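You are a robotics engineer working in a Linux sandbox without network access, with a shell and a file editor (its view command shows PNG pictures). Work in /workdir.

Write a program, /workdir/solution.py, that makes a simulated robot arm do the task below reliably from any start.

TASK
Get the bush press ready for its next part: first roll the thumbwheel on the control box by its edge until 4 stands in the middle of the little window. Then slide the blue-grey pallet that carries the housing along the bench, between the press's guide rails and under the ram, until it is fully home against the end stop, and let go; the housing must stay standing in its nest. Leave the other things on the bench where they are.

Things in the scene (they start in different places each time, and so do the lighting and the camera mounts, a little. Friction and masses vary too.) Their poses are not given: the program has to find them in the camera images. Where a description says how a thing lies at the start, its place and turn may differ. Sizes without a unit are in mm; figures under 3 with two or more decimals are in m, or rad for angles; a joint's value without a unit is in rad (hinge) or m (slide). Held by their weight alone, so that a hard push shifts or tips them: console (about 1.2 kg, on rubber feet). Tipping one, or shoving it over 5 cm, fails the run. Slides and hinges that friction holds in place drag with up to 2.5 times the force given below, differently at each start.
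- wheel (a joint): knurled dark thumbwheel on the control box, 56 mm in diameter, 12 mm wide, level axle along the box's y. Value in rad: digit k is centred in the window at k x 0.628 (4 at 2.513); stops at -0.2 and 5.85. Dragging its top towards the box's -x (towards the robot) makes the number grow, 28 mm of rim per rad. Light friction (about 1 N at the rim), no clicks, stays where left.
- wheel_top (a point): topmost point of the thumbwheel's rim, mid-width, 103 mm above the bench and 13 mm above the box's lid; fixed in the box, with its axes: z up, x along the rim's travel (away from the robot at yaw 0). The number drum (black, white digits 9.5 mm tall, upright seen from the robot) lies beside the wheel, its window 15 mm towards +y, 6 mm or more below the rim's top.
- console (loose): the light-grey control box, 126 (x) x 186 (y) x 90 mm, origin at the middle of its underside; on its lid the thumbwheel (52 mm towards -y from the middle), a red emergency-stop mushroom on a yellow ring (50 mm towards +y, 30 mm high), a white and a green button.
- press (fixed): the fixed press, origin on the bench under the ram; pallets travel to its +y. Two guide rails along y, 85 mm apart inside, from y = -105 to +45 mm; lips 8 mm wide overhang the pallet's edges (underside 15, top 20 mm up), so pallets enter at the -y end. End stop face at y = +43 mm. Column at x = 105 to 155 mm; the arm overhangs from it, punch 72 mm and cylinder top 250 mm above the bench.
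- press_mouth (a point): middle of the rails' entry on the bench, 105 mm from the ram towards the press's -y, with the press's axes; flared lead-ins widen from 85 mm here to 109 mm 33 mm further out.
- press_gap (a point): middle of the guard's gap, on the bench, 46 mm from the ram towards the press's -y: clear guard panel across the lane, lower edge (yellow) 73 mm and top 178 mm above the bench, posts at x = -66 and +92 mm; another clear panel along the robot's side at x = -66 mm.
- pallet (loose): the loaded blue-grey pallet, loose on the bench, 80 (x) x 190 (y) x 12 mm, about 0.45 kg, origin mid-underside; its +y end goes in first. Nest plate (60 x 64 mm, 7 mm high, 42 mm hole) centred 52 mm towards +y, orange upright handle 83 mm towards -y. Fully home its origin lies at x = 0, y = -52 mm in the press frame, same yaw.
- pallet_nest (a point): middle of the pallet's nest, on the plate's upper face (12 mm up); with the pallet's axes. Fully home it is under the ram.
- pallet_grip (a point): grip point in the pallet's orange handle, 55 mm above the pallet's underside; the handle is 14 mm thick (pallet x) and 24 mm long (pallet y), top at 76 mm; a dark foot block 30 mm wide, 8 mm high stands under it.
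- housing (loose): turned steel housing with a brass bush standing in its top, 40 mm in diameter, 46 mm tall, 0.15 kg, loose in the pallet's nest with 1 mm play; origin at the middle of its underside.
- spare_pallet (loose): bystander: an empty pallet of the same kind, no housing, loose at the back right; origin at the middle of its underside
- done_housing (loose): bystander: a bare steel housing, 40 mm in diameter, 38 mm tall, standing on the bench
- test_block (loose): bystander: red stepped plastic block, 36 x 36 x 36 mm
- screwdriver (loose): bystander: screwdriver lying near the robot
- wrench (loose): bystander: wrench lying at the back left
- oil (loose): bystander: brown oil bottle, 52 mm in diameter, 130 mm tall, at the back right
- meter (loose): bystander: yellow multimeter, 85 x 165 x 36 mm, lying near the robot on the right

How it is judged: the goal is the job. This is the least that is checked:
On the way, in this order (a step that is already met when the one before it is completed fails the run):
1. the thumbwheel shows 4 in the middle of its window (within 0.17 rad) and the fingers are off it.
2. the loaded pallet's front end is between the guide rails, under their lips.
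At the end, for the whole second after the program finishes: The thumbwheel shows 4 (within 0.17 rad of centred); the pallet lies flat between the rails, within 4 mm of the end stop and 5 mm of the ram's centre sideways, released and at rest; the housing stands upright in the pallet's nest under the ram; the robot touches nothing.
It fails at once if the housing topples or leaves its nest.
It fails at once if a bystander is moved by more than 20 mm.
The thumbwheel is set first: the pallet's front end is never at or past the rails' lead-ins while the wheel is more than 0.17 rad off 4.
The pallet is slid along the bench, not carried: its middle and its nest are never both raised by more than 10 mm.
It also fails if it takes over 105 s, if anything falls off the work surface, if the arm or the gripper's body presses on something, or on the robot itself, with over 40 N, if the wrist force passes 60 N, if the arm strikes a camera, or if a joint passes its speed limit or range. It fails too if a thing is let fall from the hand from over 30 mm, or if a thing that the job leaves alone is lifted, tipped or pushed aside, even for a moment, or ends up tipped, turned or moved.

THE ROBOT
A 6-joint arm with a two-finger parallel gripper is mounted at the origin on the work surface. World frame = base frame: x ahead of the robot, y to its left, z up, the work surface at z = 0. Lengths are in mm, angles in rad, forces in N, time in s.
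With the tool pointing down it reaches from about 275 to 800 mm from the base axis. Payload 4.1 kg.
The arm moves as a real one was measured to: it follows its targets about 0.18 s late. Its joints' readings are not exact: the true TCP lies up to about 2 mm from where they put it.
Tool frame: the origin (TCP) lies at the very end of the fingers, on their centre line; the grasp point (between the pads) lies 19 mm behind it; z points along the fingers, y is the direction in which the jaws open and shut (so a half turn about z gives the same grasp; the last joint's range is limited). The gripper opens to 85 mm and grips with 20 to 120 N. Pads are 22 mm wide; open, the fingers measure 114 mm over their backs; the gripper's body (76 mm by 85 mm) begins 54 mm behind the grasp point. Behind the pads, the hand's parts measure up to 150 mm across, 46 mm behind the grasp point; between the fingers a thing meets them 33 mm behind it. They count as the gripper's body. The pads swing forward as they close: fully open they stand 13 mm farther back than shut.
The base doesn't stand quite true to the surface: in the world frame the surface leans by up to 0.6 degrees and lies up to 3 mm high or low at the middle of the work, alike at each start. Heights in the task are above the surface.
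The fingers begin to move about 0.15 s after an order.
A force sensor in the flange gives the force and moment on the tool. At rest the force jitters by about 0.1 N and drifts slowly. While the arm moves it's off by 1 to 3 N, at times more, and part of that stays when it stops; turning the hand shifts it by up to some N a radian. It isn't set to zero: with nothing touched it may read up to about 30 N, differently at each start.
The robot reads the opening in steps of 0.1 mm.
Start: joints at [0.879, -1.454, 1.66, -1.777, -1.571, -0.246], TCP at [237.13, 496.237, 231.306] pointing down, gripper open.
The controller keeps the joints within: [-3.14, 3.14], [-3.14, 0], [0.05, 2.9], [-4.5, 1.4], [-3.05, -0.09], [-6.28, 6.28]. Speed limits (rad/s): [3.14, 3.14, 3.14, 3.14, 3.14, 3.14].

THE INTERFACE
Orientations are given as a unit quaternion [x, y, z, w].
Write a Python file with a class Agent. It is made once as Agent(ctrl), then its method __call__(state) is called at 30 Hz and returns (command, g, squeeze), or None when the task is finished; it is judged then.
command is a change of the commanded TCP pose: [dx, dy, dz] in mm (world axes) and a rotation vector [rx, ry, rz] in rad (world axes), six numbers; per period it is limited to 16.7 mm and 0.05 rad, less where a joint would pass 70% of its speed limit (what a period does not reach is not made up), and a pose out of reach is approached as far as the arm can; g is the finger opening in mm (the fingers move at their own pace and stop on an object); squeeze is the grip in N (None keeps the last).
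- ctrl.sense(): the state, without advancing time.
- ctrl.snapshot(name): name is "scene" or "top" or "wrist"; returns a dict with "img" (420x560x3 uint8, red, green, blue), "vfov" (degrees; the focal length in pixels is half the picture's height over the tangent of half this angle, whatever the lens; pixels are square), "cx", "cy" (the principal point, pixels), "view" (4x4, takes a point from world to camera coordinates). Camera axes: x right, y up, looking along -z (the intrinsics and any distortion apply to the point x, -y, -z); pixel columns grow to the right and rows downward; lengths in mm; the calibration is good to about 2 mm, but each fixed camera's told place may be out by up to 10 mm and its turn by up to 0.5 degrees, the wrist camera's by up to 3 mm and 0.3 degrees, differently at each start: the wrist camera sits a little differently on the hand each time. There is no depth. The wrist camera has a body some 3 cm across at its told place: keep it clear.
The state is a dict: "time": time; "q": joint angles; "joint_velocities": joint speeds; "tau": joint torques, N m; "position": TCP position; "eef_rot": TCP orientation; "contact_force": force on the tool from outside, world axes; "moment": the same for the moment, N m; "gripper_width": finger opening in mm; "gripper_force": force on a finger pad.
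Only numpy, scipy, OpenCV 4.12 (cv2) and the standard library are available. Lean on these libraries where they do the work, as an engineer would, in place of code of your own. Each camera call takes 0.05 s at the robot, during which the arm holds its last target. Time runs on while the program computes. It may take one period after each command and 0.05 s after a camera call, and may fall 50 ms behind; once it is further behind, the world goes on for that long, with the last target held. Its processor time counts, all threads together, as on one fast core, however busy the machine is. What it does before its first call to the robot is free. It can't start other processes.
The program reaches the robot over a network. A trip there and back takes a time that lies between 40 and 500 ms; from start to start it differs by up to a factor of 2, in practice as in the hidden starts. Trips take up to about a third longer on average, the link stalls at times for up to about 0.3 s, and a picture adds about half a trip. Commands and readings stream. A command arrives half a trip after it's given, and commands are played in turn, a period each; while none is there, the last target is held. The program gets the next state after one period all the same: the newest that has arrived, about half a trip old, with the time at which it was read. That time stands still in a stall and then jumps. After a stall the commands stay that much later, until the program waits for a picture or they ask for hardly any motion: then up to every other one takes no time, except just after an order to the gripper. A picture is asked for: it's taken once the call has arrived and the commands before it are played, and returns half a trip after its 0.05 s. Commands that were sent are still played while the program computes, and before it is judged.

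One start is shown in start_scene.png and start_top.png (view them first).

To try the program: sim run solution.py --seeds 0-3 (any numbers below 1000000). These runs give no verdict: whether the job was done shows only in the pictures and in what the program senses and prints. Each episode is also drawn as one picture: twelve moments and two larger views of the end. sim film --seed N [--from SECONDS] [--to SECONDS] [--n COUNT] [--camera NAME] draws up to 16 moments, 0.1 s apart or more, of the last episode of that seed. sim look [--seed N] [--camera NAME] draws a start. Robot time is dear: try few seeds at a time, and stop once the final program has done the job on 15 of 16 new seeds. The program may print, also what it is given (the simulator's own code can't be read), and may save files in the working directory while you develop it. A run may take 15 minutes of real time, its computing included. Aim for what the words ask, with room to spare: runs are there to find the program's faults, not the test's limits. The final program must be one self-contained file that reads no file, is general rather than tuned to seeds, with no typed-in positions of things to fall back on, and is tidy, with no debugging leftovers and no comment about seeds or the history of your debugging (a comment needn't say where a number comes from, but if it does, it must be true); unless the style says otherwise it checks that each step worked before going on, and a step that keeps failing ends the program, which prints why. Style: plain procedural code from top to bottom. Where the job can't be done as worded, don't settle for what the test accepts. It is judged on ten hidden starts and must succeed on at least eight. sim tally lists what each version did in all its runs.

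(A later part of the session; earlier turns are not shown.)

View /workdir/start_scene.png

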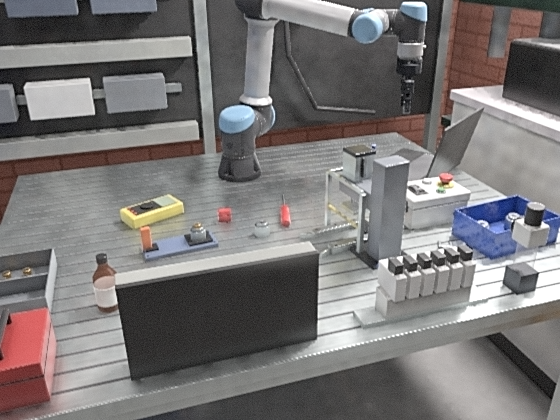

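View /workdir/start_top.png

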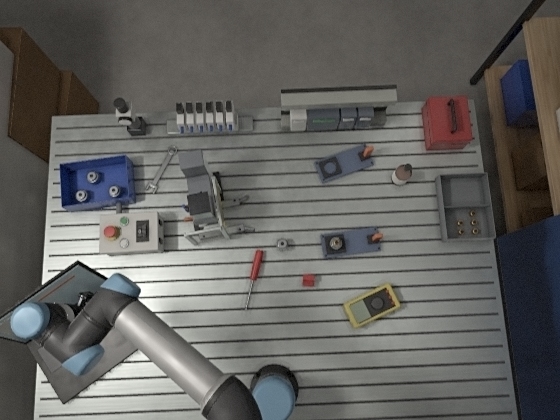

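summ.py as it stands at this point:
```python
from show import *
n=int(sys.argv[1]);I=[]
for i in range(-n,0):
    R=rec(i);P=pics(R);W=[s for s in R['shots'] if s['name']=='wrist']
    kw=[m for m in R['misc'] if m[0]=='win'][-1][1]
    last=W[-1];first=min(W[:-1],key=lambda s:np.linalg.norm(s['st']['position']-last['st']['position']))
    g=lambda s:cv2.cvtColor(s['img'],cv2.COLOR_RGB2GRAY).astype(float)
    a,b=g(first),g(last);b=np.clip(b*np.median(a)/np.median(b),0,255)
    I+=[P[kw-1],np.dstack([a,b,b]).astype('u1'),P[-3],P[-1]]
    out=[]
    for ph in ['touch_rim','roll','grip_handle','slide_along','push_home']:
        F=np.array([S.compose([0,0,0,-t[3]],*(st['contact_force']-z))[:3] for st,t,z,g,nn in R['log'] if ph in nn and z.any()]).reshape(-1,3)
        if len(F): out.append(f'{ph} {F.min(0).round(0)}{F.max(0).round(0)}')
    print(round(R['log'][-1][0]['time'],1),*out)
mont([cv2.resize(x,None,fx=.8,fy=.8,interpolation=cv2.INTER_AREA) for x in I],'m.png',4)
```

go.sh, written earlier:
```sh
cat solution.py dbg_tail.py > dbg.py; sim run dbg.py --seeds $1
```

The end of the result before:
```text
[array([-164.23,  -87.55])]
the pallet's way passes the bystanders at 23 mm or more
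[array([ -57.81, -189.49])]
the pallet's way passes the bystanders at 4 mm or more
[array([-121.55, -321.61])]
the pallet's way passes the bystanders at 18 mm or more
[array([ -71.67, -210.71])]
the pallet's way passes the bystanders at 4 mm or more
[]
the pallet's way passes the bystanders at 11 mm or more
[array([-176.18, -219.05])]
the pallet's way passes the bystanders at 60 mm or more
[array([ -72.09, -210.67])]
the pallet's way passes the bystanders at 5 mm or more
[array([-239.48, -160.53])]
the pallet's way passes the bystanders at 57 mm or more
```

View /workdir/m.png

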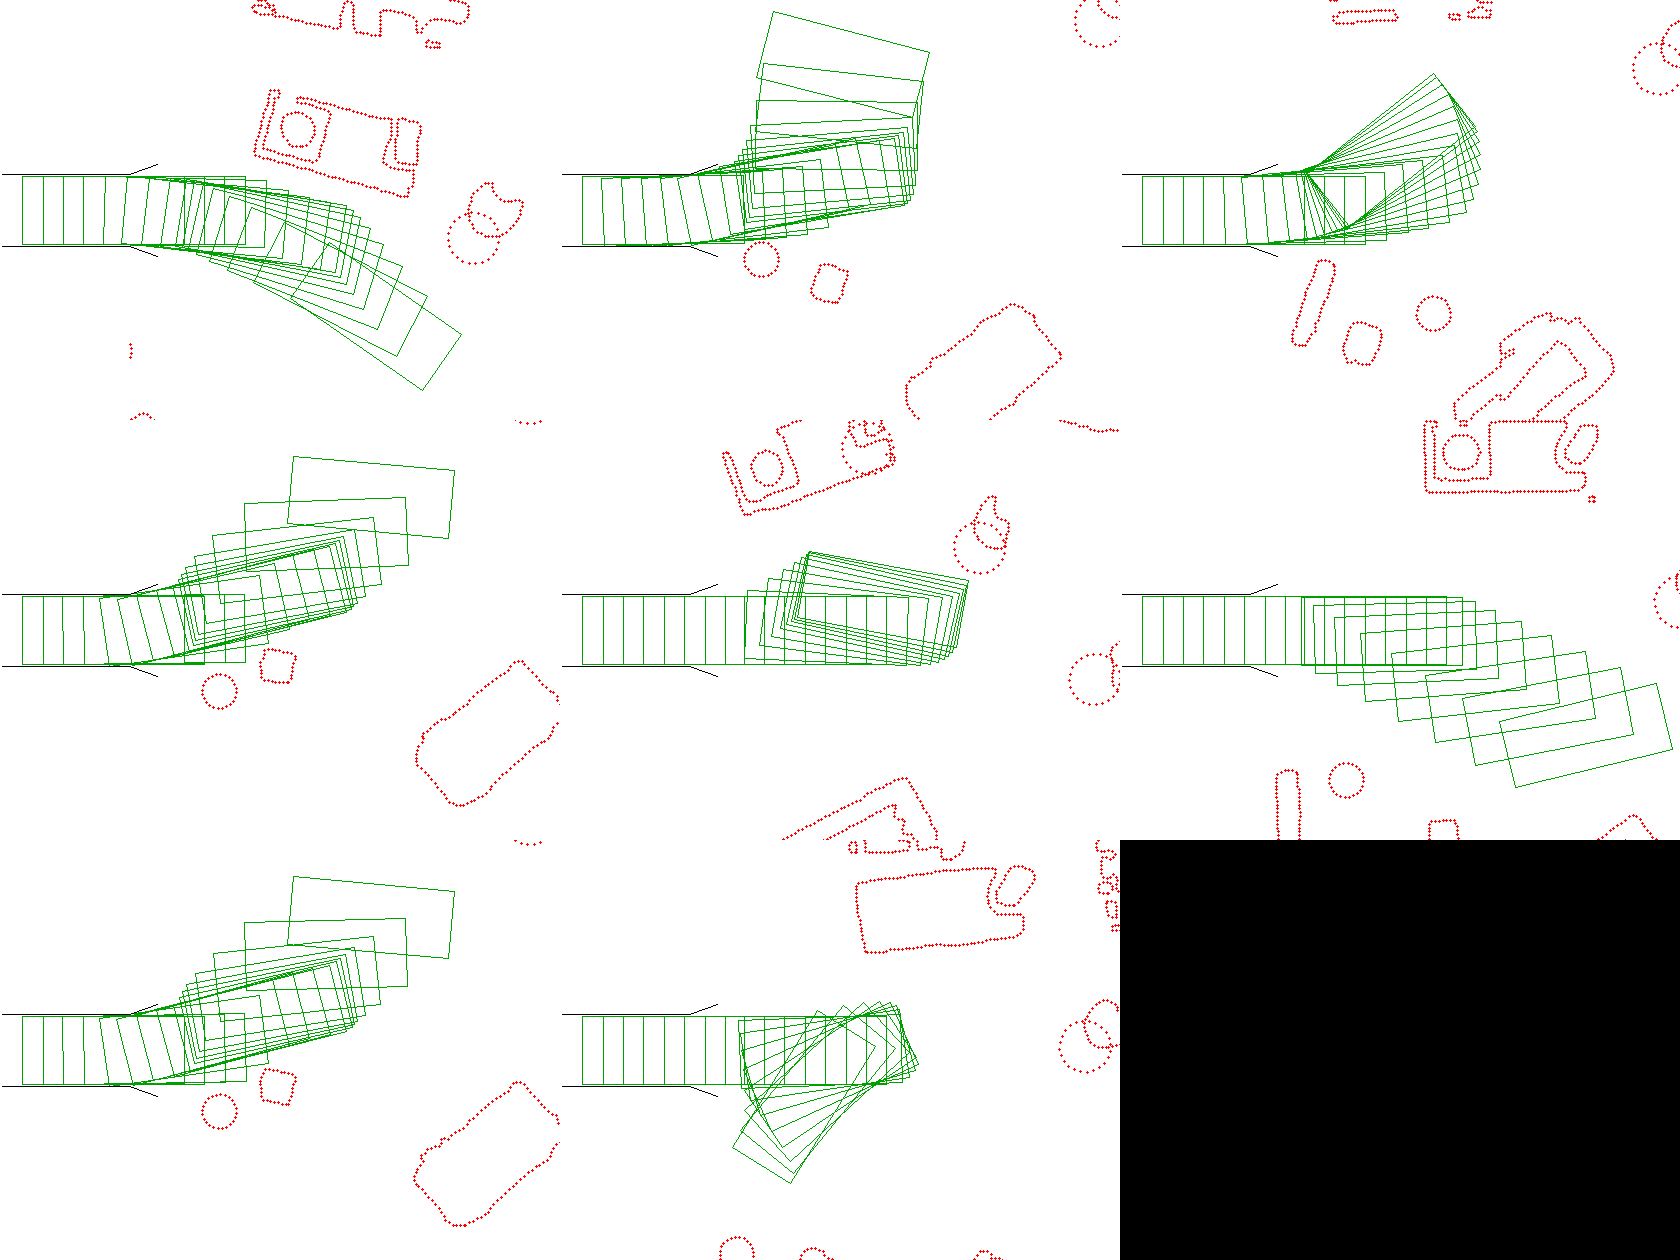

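```bash
cd /workdir; sh go.sh 25 | grep -v -e BEZEL -e BORE; python3 summ.py 1; sim film --seed 25 --from 28 --to 34 --n 6 --camera scene; cat solution.py
```

```text
seed 25: ran (49.29 s, 0.88 s of it while the program computed)
  peaks (forces smoothed over 0.04 s; joint_speed as a share of its limit): {'wrist_N': 13.74, 'joint_speed': 0.48}
  printed:
        win [0.2  0.92 0.78]
    wheel reads 0.32
        win [2.49 0.92 0.67]
    wheel reads 3.96
      t=23.6 RAILS [561.55 -29.9   -1.44  -0.05] 0.7
      t=26.1 PLATE [ 582.23 -363.82    0.     -0.23] 0.6
      housing []
    the pallet's way passes the bystanders at 11 mm or more
      t=46.4 RAILS [561.12 -30.69   0.    -0.05] 0.75
      t=46.4 TAIL [559.86 -81.75   0.    -0.05] 0.56
    the pallet lies 1.2 mm beside and -0.9 mm short of home
    done
      cam 2.2 0.84 give [0.   0.   0.14]
seed 25 drawn, picture: /workdir/pics/film_41_25.png
1 run
47.6 touch_rim [-1. -0. -0.][1. 1. 3.] roll [-1. -3. -1.][1. 2. 7.] grip_handle [-2. -1. -2.][2. 2. 2.] slide_along [-0. -1.  1.][3. 2. 6.] push_home [-1. -2. -3.][14.  1.  5.]
picture: /workdir/pics/part_0_25.png
"""Roll the thumbwheel to 4, then slide the loaded pallet home under the press.

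Lengths are in mm, angles in rad, forces in N. A pose is (x, y, z, yaw), for things and for
the tool alike: the tool always points straight down and its yaw is that of its x axis, the
side on which the wrist camera sits.
"""
from types import SimpleNamespace

import cv2
import numpy as np
from scipy.ndimage import gaussian_filter1d, grey_erosion
from scipy.optimize import minimize
from scipy.spatial.transform import Rotation

RATE = 30
QUARTER = np.pi / 2
TRAVEL_Z = 300          # fingertips clear the press
SURVEY_X = 590          # from here the wrist camera sees across the depth of the arm's reach
CAMERA_SIDE = 23        # the wrist camera's offset along the tool's y

# Console frame, with its origin moved to the bench under the wheel.
RIM_TOP, RIM_RADIUS = 103, 28
WINDOW_Y, DRUM_TOP, DRUM_RADIUS = 15, 93, 20
MUSHROOM = np.array([0, 102, 120])
DIGIT_PITCH = 0.628
WINDOW_STEP = 0.3
WHEEL_GOAL, WHEEL_TOLERANCE = 4 * DIGIT_PITCH, 0.05
MAX_STROKE, STROKE_LOSS = 17, 0.7       # the loss is taken up by the fingers' give
RIM_SQUASH = 1.0        # ordered this far into the rim, the fingertips press with about 7 N

# Pallet frame.
HALF_WIDTH, HALF_LENGTH = 40, 95
HANDLE_Y, NEST_Y = -83, 52
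GRIP_Z, GRIP_OPENING, HANDLE_THICKNESS = 42, 36, 14

# Press frame.
HOME_Y = -52            # the pallet's origin, fully home
MOUTH, FLARE = (42.5, -105), (54.5, -138)   # inner corners of a rail's entry and of its lead-in's tip
MAP_STEP, LANE_STEP = 1.5, 3


class StepFailed(Exception):
    """A step did not work; the message says why."""


# ---------------------------------------------------------------- geometry and pictures

def place(pose, points):
    """Points (N, 3) of a thing in the world, for one pose (4,) or many (M, 4)."""
    pose, points = np.asarray(pose, float)[..., None, :], np.asarray(points, float)
    c, s = np.cos(pose[..., 3]), np.sin(pose[..., 3])
    x, y, z = points.T
    return np.stack([pose[..., 0] + c * x - s * y, pose[..., 1] + s * x + c * y, pose[..., 2] + z], -1)


def compose(pose, x=0.0, y=0.0, z=0.0, yaw=0.0):
    """A pose given in a thing's frame, in the world."""
    return np.append(place(pose, [[x, y, z]])[0], pose[3] + yaw)


def relative(frame, pose):
    """A world pose in a thing's frame."""
    return compose([0, 0, 0, -frame[3]], *(pose[:3] - frame[:3]), pose[3])


def grid(*axes):
    """All combinations of the axes' values, one per row."""
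    return np.stack(np.meshgrid(*axes, indexing="ij"), -1).reshape(-1, len(axes))


def ring(count):
    """Unit vectors (count, 3) evenly spread around the vertical."""
    angles = np.arange(count) * 2 * np.pi / count
    return np.column_stack([np.cos(angles), np.sin(angles), np.zeros(count)])


def focal(shot):
    return shot["img"].shape[0] / 2 / np.tan(np.radians(shot["vfov"]) / 2)


def project(shot, points):
    cam = points @ shot["view"][:3, :3].T + shot["view"][:3, 3]
    return cam[..., :2] / cam[..., 2:] * focal(shot) * [-1, 1] + [shot["cx"], shot["cy"]]


def backproject(shot, pixels, z):
    """Where the rays through the pixels (N, 2) meet the height z."""
    to_world = np.linalg.inv(shot["view"])
    xy = (np.asarray(pixels, float).reshape(-1, 2) - [shot["cx"], shot["cy"]]) / focal(shot) * [1, -1]
    rays = np.column_stack([xy, -np.ones(len(xy))]) @ to_world[:3, :3].T
    return to_world[:3, 3] + rays * (z - to_world[2, 3]) / rays[:, 2:]


def shifted(shot, offset):
    """The picture with its camera's told place moved by an offset."""
    view = shot["view"].copy()
    view[:3, 3] -= view[:3, :3] @ offset
    return {**shot, "view": view}


def sample(shot, channel, points):
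    """A channel's values at world points (M, N, 3)."""
    pixels = project(shot, points).astype(np.float32)
    return cv2.remap(channel, pixels, None, cv2.INTER_LINEAR, borderMode=cv2.BORDER_REPLICATE)


def add_channels(shot):
    """Add log brightness and colour channels, the latter balanced so that grey is zero."""
    r, g, b = cv2.split(np.log(cv2.GaussianBlur(shot["img"].astype(np.float32), (0, 0), 0.8) + 15))
    shot["light"] = (r + g + b) / 3
    lit = shot["light"] > np.median(shot["light"])
    unburnt = np.maximum.reduce([r, g, b]) < np.log(255)
    for name, channel in (("red", r - g), ("blue", b - r), ("yellow", (r + g) / 2 - b)):
        shot[name] = (channel - np.median(channel[lit & unburnt])) * unburnt
    shot["plate"] = 3 * np.clip(shot["blue"], 0, 0.25)
    return shot


def blobs(mask, min_area, bridge=1):
    """The pixels (N, 2) of each connected part of a mask, with gaps narrower than `bridge` closed."""
    mask = cv2.morphologyEx(mask.astype(np.uint8), cv2.MORPH_CLOSE, np.ones((bridge, bridge), np.uint8))
    count, labels, stats, _ = cv2.connectedComponentsWithStats(mask)
    return [cv2.findNonZero((labels == i).astype(np.uint8))[:, 0]
            for i in range(1, count) if stats[i, cv2.CC_STAT_AREA] >= min_area]


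# ---------------------------------------------------------------- edge models
# A model is an array (edges, 8, 2, 3): for each short edge 8 points, each with its normal.
# The normals point to the side where the channel is higher, where that is known.

def line(start, end, normal, parts=1):
    points = np.linspace(start, end, 8 * parts + 2)[1:-1]
    return np.stack([points, np.broadcast_to(normal, points.shape)], 1).reshape(parts, 8, 2, 3)


def circle(centre, radius):
    return np.stack([centre + radius * ring(8), ring(8)], 1)[None]


def rectangle(y, z, half_x, half_y, outwards, parts):
    edges = []
    for s in (-1, 1):
        edges.append(line((s * half_x, y - half_y, z), (s * half_x, y + half_y, z), (s * outwards, 0, 0), parts))
        edges.append(line((-half_x, y + s * half_y, z), (half_x, y + s * half_y, z), (0, s * outwards, 0), parts))
    return np.concatenate(edges)


BEZEL = rectangle(7.5, 91, 35, 20, 1, 2)
PLATE = rectangle(0, 12, HALF_WIDTH, HALF_LENGTH, -1, 3)
# What shows of the pallet once it is home: the foot of its tail and the first bit of its sides.
TAIL = np.concatenate([line((-HALF_WIDTH, -HALF_LENGTH, 0), (HALF_WIDTH, -HALF_LENGTH, 0), (0, 1, 0), 3)]
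                      + [line((s * HALF_WIDTH, -92, 12), (s * HALF_WIDTH, -62, 12), (-s, 0, 0)) for s in (-1, 1)])
BORE = circle((0, 0, 38), 6)
BOLTS = np.concatenate([circle((x, y, 21), 3.7) for x in (-50, 50) for y in (-90, -30)])
LIPS = np.concatenate([line((x, -105, 20), (x, -15, 20), (1, 0, 0), 3) for x in (-57, -34.5, 34.5, 57)]
                      + [line((s * 34.5, -105, 20), (s * 57, -105, 20), (0, 1, 0)) for s in (-1, 1)])
RAILS = np.concatenate([BOLTS] * 4 + [LIPS])
# The shut fingers' sides as the wrist camera sees them: two grey plates with a dark slit between.
FINGERS = np.concatenate([line((7, s * 1.6, 3), (7, s * 1.6, 33), (0, s, 0), 3) for s in (-1, 1)]
                         + [line((7, s * 6.7, 15), (7, s * 6.7, 33), (0, -s, 0)) for s in (-1, 1)]
                         + [line((7, s * 2, 35.5), (7, s * 6.5, 35.5), (0, 0, -1)) for s in (-1, 1)])


def edge_strengths(shot, channel, model, poses, reach, signed=True):
    """How well each edge shows (-1 to 1) in each pose (M, 4), looking `reach` to either side."""
    points, normals = model[:, :, 0].reshape(-1, 3), model[:, :, 1].reshape(-1, 3)
    step = (sample(shot, shot[channel], place(poses, points + reach * normals))
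            - sample(shot, shot[channel], place(poses, points - reach * normals)))
    strengths = (step / (np.abs(step) + 0.12)).reshape(len(poses), len(model), -1).mean(2)
    return strengths if signed else np.abs(strengths)


def fit(shot, channel, model, guess, searches, free_z=False, signed=True):
    """Pose and score of a model: grid searches (span, step, yaw span, yaw step), then a polish."""
    def scores(poses, reach):
        return edge_strengths(shot, channel, model, poses, reach, signed).mean(1)

    def steps(span, step):
        return np.arange(-span, span + step / 2, step)

    pose = np.array(guess, float)
    centre = place(pose, model[:, :, 0].reshape(-1, 3)).mean(0)
    pixel = np.linalg.norm(centre - np.linalg.inv(shot["view"])[:3, 3]) / focal(shot)
    for span, step, yaw_span, yaw_step in searches:
        poses = pose + grid(steps(span, step), steps(span, step), [0], steps(yaw_span, yaw_step))
        pose = poses[scores(poses, max(step, 1.5 * pixel)).argmax()]
    axes = np.diag([step, step, 3, yaw_step])[[True, True, free_z, yaw_span > 0]]
    simplex = np.vstack([np.zeros(len(axes)), np.eye(len(axes))])
    best = minimize(lambda u: -scores((pose + u @ axes)[None], 1.3 * pixel)[0], simplex[0], method="Nelder-Mead",
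                    options={"initial_simplex": simplex, "xatol": 0.03, "fatol": 1e-3})
    return pose + best.x @ axes, -best.fun


# ---------------------------------------------------------------- finding things

def find_console(top):
    """The console from above: the dark bezel beside the red mushroom."""
    best, best_score = None, 0.65
    for pixels in blobs(top["red"] > 0.15, 30):
        spot = backproject(top, pixels.mean(0), MUSHROOM[2])[0]
        poses = np.array([compose([*spot, yaw], *-MUSHROOM) for yaw in np.arange(-1.2, 1.2, 0.06)])
        guess = poses[edge_strengths(top, "light", BEZEL, poses, 9).mean(1).argmax()]
        pose, score = fit(top, "light", BEZEL, guess, [(12, 3, 0.12, 0.04)])
        if score > best_score:
            best, best_score = pose, score
    return best


def find_pallet(top):
    """The loaded pallet from above: a blue plate with an orange handle and no blue in its nest."""
    def blueness(pose, y, z):
        offsets = np.arange(-6, 7, 3)
        return sample(top, top["blue"], place([pose], grid(offsets, y + offsets, [z]))).mean()

    best, best_share = None, 0.5
    for level in (0.035, 0.06, 0.1):
        for pixels in blobs(top["blue"] > level, 400, bridge=5):
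            centre, (width, length), turn = cv2.minAreaRect(backproject(top, pixels, 12)[:, :2].astype(np.float32))
            if not (60 < min(width, length) < 110 and 155 < max(width, length) < 220):
                continue
            yaw = (np.radians(turn) + (QUARTER if width > length else 0) + QUARTER) % np.pi - QUARTER
            pose, _ = fit(top, "plate", PLATE, [*centre, 0, yaw], [(12, 3, 0.06, 0.03)])
            share = blueness(pose, NEST_Y, 40) / max(blueness(pose, -20, 12), level)
            if blueness(pose, HANDLE_Y, 65) < 0 and share < best_share:
                best, best_share = pose, share
    return best


def in_view(shot, points):
    """Which points a wrist picture shows, above the rows that the fingers cover."""
    u, v = np.moveaxis(project(shot, points), -1, 0)
    return (u > 4) & (u < shot["img"].shape[1] - 5) & (v > 4) & (v < 275)


def bench_map(press, z):
    """World points (rows, columns, 3) of a fine grid over the bench in front of the press."""
    xs, ys = np.arange(-330, 330, MAP_STEP), np.arange(-700, -40, MAP_STEP)
    return place(press, grid(xs, ys, [z])).reshape(len(xs), len(ys), 3)


def find_bare_housing(shots, press, pallet):
    """Points around whatever looks like the bystanding steel housing: a dark bore in a flat top."""
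    points = bench_map(press, 38)
    # Neither the loaded housing nor the rails' bolts are meant.
    free = ((pallet_clearance(pallet, points.reshape(-1, 3)) > 12)
            & (pallet_clearance(compose(press, y=-10), points.reshape(-1, 3)) > 32)).reshape(points.shape[:2])
    radii = np.linalg.norm(grid(*[np.arange(-8, 9) * MAP_STEP] * 2), axis=1).reshape(17, 17)
    top_face = np.clip((radii - 4.2) / 3, 0, 1).astype(np.float32)
    centres = []
    for shot in shots:
        match = np.pad(cv2.matchTemplate(sample(shot, shot["light"], points), top_face, cv2.TM_CCOEFF_NORMED), 8)
        peaks = (match > 0.77) & (match == cv2.dilate(match, np.ones((9, 9), np.uint8)))
        for point in points[peaks & free & in_view(shot, points)][:10]:
            centre, contrast = fit(shot, "light", BORE, [*point[:2], 0, 0], [(1, 1, 0, 1)])
            if contrast > 0.4 and all(np.linalg.norm(centre[:3] - other) > 20 for other in centres):
                centres.append(centre[:3])
    return np.vstack([np.empty((0, 3))] + [centre + 20 * ring(24) for centre in centres])


def find_coloured_things(top, shots, press, pallet):
    """Points around the coloured bystanders: where every wrist picture that covers a spot shows colour."""
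    def coloured(shot):
        colour = np.abs(shot["blue"])
        edge = np.maximum(0.08, 0.4 * cv2.dilate(colour, np.ones((7, 7), np.uint8)))
        return sample(shot, colour - edge, points) > 0

    points = bench_map(press, 6)
    seen = np.array([in_view(shot, points) for shot in shots])
    taken = np.all(np.array([coloured(shot) for shot in shots]) | ~seen, 0) & (seen.any(0) | coloured(top))
    taken &= pallet_clearance(pallet, points.reshape(-1, 3)).reshape(taken.shape) > 7
    taken = cv2.morphologyEx(taken.astype(np.uint8), cv2.MORPH_OPEN, np.ones((5, 5), np.uint8))
    contours, _ = cv2.findContours(taken, cv2.RETR_EXTERNAL, cv2.CHAIN_APPROX_NONE)
    return np.vstack([np.empty((0, 3))] + [points[c[::3, 0, 1], c[::3, 0, 0]] for c in contours])


def find_bottle(top, pallet):
    """Points around the oil bottle, found by its dull brown shoulder, with room for the hand."""
    points = [np.empty((0, 3))]
    for pixels in blobs(top["blue"] < -0.06, 40):
        shoulder = backproject(top, pixels, 95)
        size, centre = np.ptp(shoulder[:, :2], axis=0), shoulder.mean(0)
        dull = top["blue"][pixels[:, 1], pixels[:, 0]].min() > -0.3
        if dull and 25 < size.min() and size.max() < 90 and pallet_clearance(pallet, [centre])[0] > 20:
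            points.append(centre + 30 * ring(24))
    return np.vstack(points)


def find_bystanders(top, shots, press, pallet):
    """Points around the things in front of the rails, in the press frame."""
    points = np.vstack([find_bare_housing(shots, press, pallet), find_coloured_things(top, shots, press, pallet),
                        find_bottle(top, pallet)])
< truncated lines 312-422 >
...))
            cell = tuple(cells[(to_go[i][tuple(cells.T)] + slew_costs).argmin()])
            poses.append(LANE_POSES[i][cell])
        yield cost, np.array(poses)


def plan_approach(start, end, obstacles):
    """The cheapest cubic Bezier curve (cost, poses) between two pallet poses."""
    def curve(bends, count=30):
        u = np.linspace(0, 1, count)[:, None]
        first, second = np.insert(bends.reshape(2, 3), 2, 0, axis=1) * [1, 1, 1, 1 / HALF_LENGTH]
        return start + u * (end - start) + 3 * u * (1 - u) * ((1 - u) * first + u * second)

    def cost(bends):
        poses = curve(bends)
        return np.trapezoid(1 + crowding(least_clearance(poses, obstacles)), travelled(poses))

    obstacles = obstacles[pallet_clearance(curve(np.zeros(6)), obstacles).min(0) < 130]
    guess = min(np.tile(grid([-120, -60, 0, 60, 120], [-120, -60, 0, 60], [-40, 0, 40]), 2).astype(float), key=cost)
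    best = minimize(cost, guess, method="Nelder-Mead",
                    options={"initial_simplex": np.vstack([guess, guess + 30 * np.eye(6)]), "maxfev": 300})
    return best.fun, curve(best.x, 60)


def plan_way(start, obstacles):
    """Pallet poses from its start to just short of home, clear of the bystanders."""
    ways = []
    for lane_cost, lane in plan_lanes(obstacles):
        cost, approach = plan_approach(start, lane[0], np.vstack([obstacles, LEAD_INS]))
        ways.append((lane_cost + cost, np.vstack([approach[:-1], lane])))
    way = gaussian_filter1d(min(ways, key=lambda w: w[0])[1], 1.2, axis=0, mode="nearest")
    way[0] = start
    clearance = least_clearance(way, obstacles).min()
    if clearance < 0:
        raise StepFailed("a bystander blocks the way into the rails, and it is not to be moved")
    print(f"the pallet's way passes the bystanders at {clearance:.0f} mm or more")
    return way


# ---------------------------------------------------------------- moving the arm
# Whatever moves the arm is a generator that yields one command per period.

def sensed_pose(state):
    x_axis = Rotation.from_quat(state["eef_rot"]).apply([1, 0, 0])
    return np.append(state["position"], np.arctan2(x_axis[1], x_axis[0]))


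def order(arm, pose):
    """The command that takes the target to a pose."""
    change, arm.target = pose - arm.target, np.array(pose, float)
    return np.array([*change[:3], 0, 0, change[3]])


def eased(seconds):
    """Progress from 0 to 1 for each period, starting and ending at rest."""
    u = np.linspace(0, 1, max(int(seconds * RATE), 6) + 1)[1:]
    return u * u * (3 - 2 * u)


def move(arm, pose, speed=250):
    start = arm.target
    for u in eased(max(np.linalg.norm(pose[:3] - start[:3]) / speed, abs(pose[3] - start[3]) / 0.9)):
        yield order(arm, start + u * (pose - start))


def move_to_height(arm, z, speed=250):
    yield from move(arm, np.array([*arm.target[:2], z, arm.target[3]]), speed)


def pause(seconds):
    for _ in range(int(seconds * RATE)):
        yield np.zeros(6)


def settle(arm):
    """Wait until the readings show the arm standing at its target."""
    for _ in range(3 * RATE):
        if (np.linalg.norm(arm.state["position"] - arm.target[:3]) < 1.5
                and np.abs(arm.state["joint_velocities"]).max() < 0.01):
            return
        yield np.zeros(6)


def zero_force(arm):
    yield from settle(arm)
    readings = []
    for command in pause(0.25):
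        yield command
        readings.append(arm.state["contact_force"])
    arm.force_zero = np.median(readings, 0)


def force(arm):
    return arm.state["contact_force"] - arm.force_zero


def set_fingers(arm, opening):
    """Order an opening and wait until the fingers have moved and stopped."""
    arm.opening = opening
    widths = [arm.state["gripper_width"]]
    for command in pause(3):
        yield command
        widths.append(arm.state["gripper_width"])
        moved = abs(widths[-1] - widths[0]) > 5 or abs(widths[-1] - opening) < 2
        if moved and len(widths) > 12 and np.ptp(widths[-12:]) < 0.3:
            return


def look(arm):
    """A wrist picture at rest. Shut fingers in view show how far the camera sits off to the side."""
    yield from pause(0.35)
    shot = add_channels(arm.ctrl.snapshot("wrist"))
    state = arm.ctrl.sense()
    tool = sensed_pose(state)
    if state["gripper_width"] < 0.5:
        fingers, score = fit(shot, "light", FINGERS, tool, [(5.25, 0.75, 0, 1)])
        if score > arm.camera_score:
            arm.camera_error, arm.camera_score = relative(tool, fingers)[1], score
    return shifted(shot, -compose([0, 0, 0, tool[3]], y=arm.camera_error)[:3])


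def locate(arm, name, channel, model, guess, view, searches, min_score, **options):
    """Go to a viewpoint (x, y, z, yaw in the thing's frame) and measure a thing; try nearby ones too."""
    for offset in ([0, 0, 0, 0], [12, -10, 15, 0], [-12, -20, 30, 0]):
        yield from move(arm, compose(guess, *np.add(view, offset)))
        shot = yield from look(arm)
        pose, score = fit(shot, channel, model, guess, searches, **options)
        if score > min_score:
            pose[2] = 0
            return pose, shot
    raise StepFailed(f"the wrist camera cannot make out the {name}")


# ---------------------------------------------------------------- the thumbwheel

def over_wheel(console, x, z):
    """Tool pose above the rim. Turned this way, the hand stays within the console's outline."""
    return compose(console, x, 0, z, QUARTER)


def read_wheel(arm, console, expected):
    """The console's pose, the wheel's angle, and whether that is sure: unrivalled or as expected."""
    view = (-CAMERA_SIDE, -6, RIM_TOP + 20, QUARTER)
    console, shot = yield from locate(arm, "console", "light", BEZEL, console, view, [(6, 1, 0.03, 0.015)], 0.4)
    angle, match, rival = read_window(shot, console)
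    return console, angle, match > 0.65 and (1 - rival > 1.7 * (1 - match) or abs(angle - expected) < 0.1)


def touch_rim(arm, console):
    """Lower the shut fingers onto the rim; the height at which they meet it."""
    yield from move(arm, over_wheel(console, 0, RIM_TOP + 20))
    yield from move_to_height(arm, RIM_TOP + 7, 40)
    yield from zero_force(arm)
    while force(arm)[2] < 3:
        if arm.target[2] < RIM_TOP - 8:
            raise StepFailed("the fingers did not meet the thumbwheel")
        yield order(arm, arm.target - [0, 0, 2 / RATE, 0])
    height = arm.state["position"][2] + force(arm)[2] / 30
    yield from move_to_height(arm, height + 4, 40)
    return height


def roll(arm, console, rim_z, turn):
    """Turn the wheel by dragging the fingertips over its rim, in as many strokes as it takes."""
    count = int(np.ceil(abs(turn) * RIM_RADIUS / MAX_STROKE))
    half = (turn * RIM_RADIUS / count + np.copysign(STROKE_LOSS, turn)) / 2
    for _ in range(count):
        yield from move(arm, over_wheel(console, half, rim_z + 4), 60)
        yield from pause(0.15)
        yield from move_to_height(arm, rim_z - RIM_SQUASH, 16)
        yield from pause(0.25)
        yield from move(arm, over_wheel(console, -half, rim_z - RIM_SQUASH), 35)
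        yield from pause(0.25)
        yield from move_to_height(arm, rim_z + 4, 25)
    yield from move_to_height(arm, rim_z + 12, 40)


def set_wheel(arm, console):
    arm.opening = 0
    yield from move_to_height(arm, TRAVEL_Z)
    yield from move(arm, compose(console, -CAMERA_SIDE, -20, TRAVEL_Z, QUARTER))
    view = (-CAMERA_SIDE, -20, 190, QUARTER)
    console, _ = yield from locate(arm, "console", "light", BEZEL, console, view, [(30, 3, 0.12, 0.04)], 0.55)
    rim_z, expected = None, np.inf
    for _ in range(8):
        console, angle, sure = yield from read_wheel(arm, console, expected)
        turn = WHEEL_GOAL - angle
        print(f"wheel reads {angle / DIGIT_PITCH:.2f}" + ("" if sure else ", but not surely"))
        if sure and abs(turn) < WHEEL_TOLERANCE:
            return console
        if not sure:
            turn = np.copysign(0.4 * DIGIT_PITCH, turn)
        if rim_z is None:
            rim_z = yield from touch_rim(arm, console)
        yield from roll(arm, console, rim_z, turn)
        expected = angle + turn
    raise StepFailed("the thumbwheel would not come to 4")


# ---------------------------------------------------------------- the pallet

def locate_press(arm, console, pallet):
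    """Look for the guard on the way between pallet and console, then measure the rails from close by."""
    yield from move_to_height(arm, TRAVEL_Z)
    arm.opening = 85
    for x, share in ((0, 0.4), (0, 0.25), (0, 0.55), (90, 0.4), (-90, 0.4)):
        y = pallet[1] + share * (console[1] - pallet[1])
        yield from move(arm, np.array([SURVEY_X + x, y, TRAVEL_Z + 30, -QUARTER]))
        survey = yield from look(arm)
        press = find_guard(survey)
        if press is not None:
            break
    else:
        raise StepFailed("the press's guard is not in sight")
    yield from move(arm, compose(press, 0, -125, TRAVEL_Z, -QUARTER))
    press, _ = yield from locate(arm, "rails", "light", RAILS, press, (0, -120, 110, -QUARTER),
                                 [(15, 1.5, 0.05, 0.017)], 0.4, free_z=True, signed=False)
    return press, survey


def holding(pallet):
    """Tool pose on the handle, with the camera on the side away from the press."""
    return compose(pallet, 0, HANDLE_Y, GRIP_Z, -QUARTER)


def grip_handle(arm, pallet):
    yield from move(arm, holding(pallet) + [0, 0, 110, 0])
    yield from move(arm, holding(pallet) + [0, 0, 45, 0], 150)
    yield from zero_force(arm)
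    for command in move(arm, holding(pallet), 40):
        if force(arm)[2] > 10:
            raise StepFailed("the fingers came down on something beside the handle")
        yield command
    yield from zero_force(arm)
    arm.give = np.zeros(3)
    yield from set_fingers(arm, 0)
    if abs(arm.state["gripper_width"] - HANDLE_THICKNESS) > 3:
        raise StepFailed("the fingers did not close on the handle")


def slide_step(arm, pallet, guided):
    """One period of sliding. The hand gives way in height, and sideways once the rails guide."""
    push = force(arm)
    if np.linalg.norm(push) > 40:
        raise StepFailed("the pallet is jammed")
    arm.give[2] += 0.07 * (push[2] - 4) / RATE
    if guided:
        sideways = push[:2] @ [np.cos(pallet[3]), np.sin(pallet[3])]
        arm.give[0] += 0.15 * (sideways - np.clip(sideways, -6, 6)) / RATE
    return order(arm, holding(compose(pallet, *arm.give)))


def slide_along(arm, press, way):
    """Follow the planned way, more slowly near the rails."""
    pace = np.interp(way[1:, 1] + HALF_LENGTH, [-200, -150], [70, 30])
    times = np.append(0, np.cumsum(np.diff(travelled(way)) / pace))
    clock = np.arange(-0.5, times[-1] + 0.5, 1 / RATE)
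    poses = np.column_stack([np.interp(clock, times, values) for values in way.T])
    for pose in gaussian_filter1d(poses, 3, axis=0, mode="nearest"):
        yield slide_step(arm, compose(press, *pose), pose[1] + HALF_LENGTH > FLARE[1])


def push_home(arm, press, pose):
    """Creep on until the end stop pushes back, ease off and let go."""
    forward = np.array([-np.sin(press[3]), np.cos(press[3]), 0])
    drag = []
    while len(drag) < RATE or drag[-1] < min(np.median(drag[:RATE]), 12) + 7:
        if pose[1] > HOME_Y + 10:
            raise StepFailed("the pallet did not meet the end stop")
        pose = pose + [0, 3 / RATE, 0, 0]
        yield slide_step(arm, compose(press, *pose), True)
        drag.append(-force(arm) @ forward)
    yield from move(arm, arm.target + np.append(forward, 0) * ((arm.state["position"] - arm.target[:3]) @ forward))
    yield from set_fingers(arm, GRIP_OPENING)
    yield from move_to_height(arm, 110, 100)


def measure_seat(arm, press):
    """The pallet's pose in the press frame, from one picture of both the rails and its tail."""
    arm.opening = 85
    rails, shot = yield from locate(arm, "rails", "light", RAILS, press, (0, -125, 130, -QUARTER),
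                                    [(3, 1, 0.02, 0.01)], 0.35, signed=False)
    pallet, score = fit(shot, "plate", TAIL, compose(rails, y=HOME_Y), [(18, 1.5, 0, 1)])
    if score < 0.15:
        raise StepFailed("the pallet is not to be seen between the rails")
    return relative(rails, pallet)


# ---------------------------------------------------------------- the job

def look_from_above(arm):
    """The top picture, and the console and the loaded pallet in it; the arm swings aside if need be."""
    for _ in range(3):
        top = add_channels(arm.ctrl.snapshot("top"))
        console, pallet = find_console(top), find_pallet(top)
        if console is not None and pallet is not None:
            return top, console, pallet
        yield from move_to_height(arm, TRAVEL_Z)
        yield from move(arm, compose([0, 0, 0, 0.15], *arm.target))
        yield from pause(0.35)
    raise StepFailed("the console and the loaded pallet are not both in sight")


def job(arm):
    top, console, pallet_from_top = yield from look_from_above(arm)

    console = yield from set_wheel(arm, console)

    press, survey = yield from locate_press(arm, console, pallet_from_top)
    yield from move(arm, compose(press, 0, -260, TRAVEL_Z, -QUARTER))
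    lane_shot = yield from look(arm)
    pallet, pallet_shot = yield from locate(arm, "pallet", "plate", PLATE, pallet_from_top,
                                            (CAMERA_SIDE, 10, TRAVEL_Z, -QUARTER), [(30, 3, 0.09, 0.03)], 0.3)
    arm.opening = GRIP_OPENING

    top = shifted(top, (pallet - pallet_from_top)[:3])
    bystanders = find_bystanders(top, [lane_shot, survey, pallet_shot], press, pallet)
    way = plan_way(relative(press, pallet), bystanders)

    yield from grip_handle(arm, pallet)
    yield from slide_along(arm, press, way)
    yield from push_home(arm, press, way[-1])

    for may_retry in (True, False):
        seat = yield from measure_seat(arm, press)
        print(f"the pallet lies {seat[0]:.1f} mm beside and {HOME_Y - seat[1]:.1f} mm short of home")
        if HOME_Y - seat[1] < 3 and abs(seat[0]) < 5:
            print("done")
            return
        if may_retry:
            arm.opening = GRIP_OPENING
            yield from grip_handle(arm, compose(press, *seat))
            yield from push_home(arm, press, seat)
    raise StepFailed("the pallet does not go fully home")


class Agent:
    def __init__(self, ctrl):
        state = ctrl.sense()
        self.arm = SimpleNamespace(ctrl=ctrl, state=state, target=sensed_pose(state), opening=85,
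                                   force_zero=np.zeros(3), give=np.zeros(3), camera_error=0.0, camera_score=0.25)
        self.commands = job(self.arm)

    def __call__(self, state):
        self.arm.state = state
        try:
            command = next(self.commands, None)
        except StepFailed as reason:
            print(f"Stopped: {reason}.")
            return None
        return None if command is None else (command, self.arm.opening, 60)
```

View /workdir/pics/part_0_25.png

View /workdir/pics/film_41_25.png

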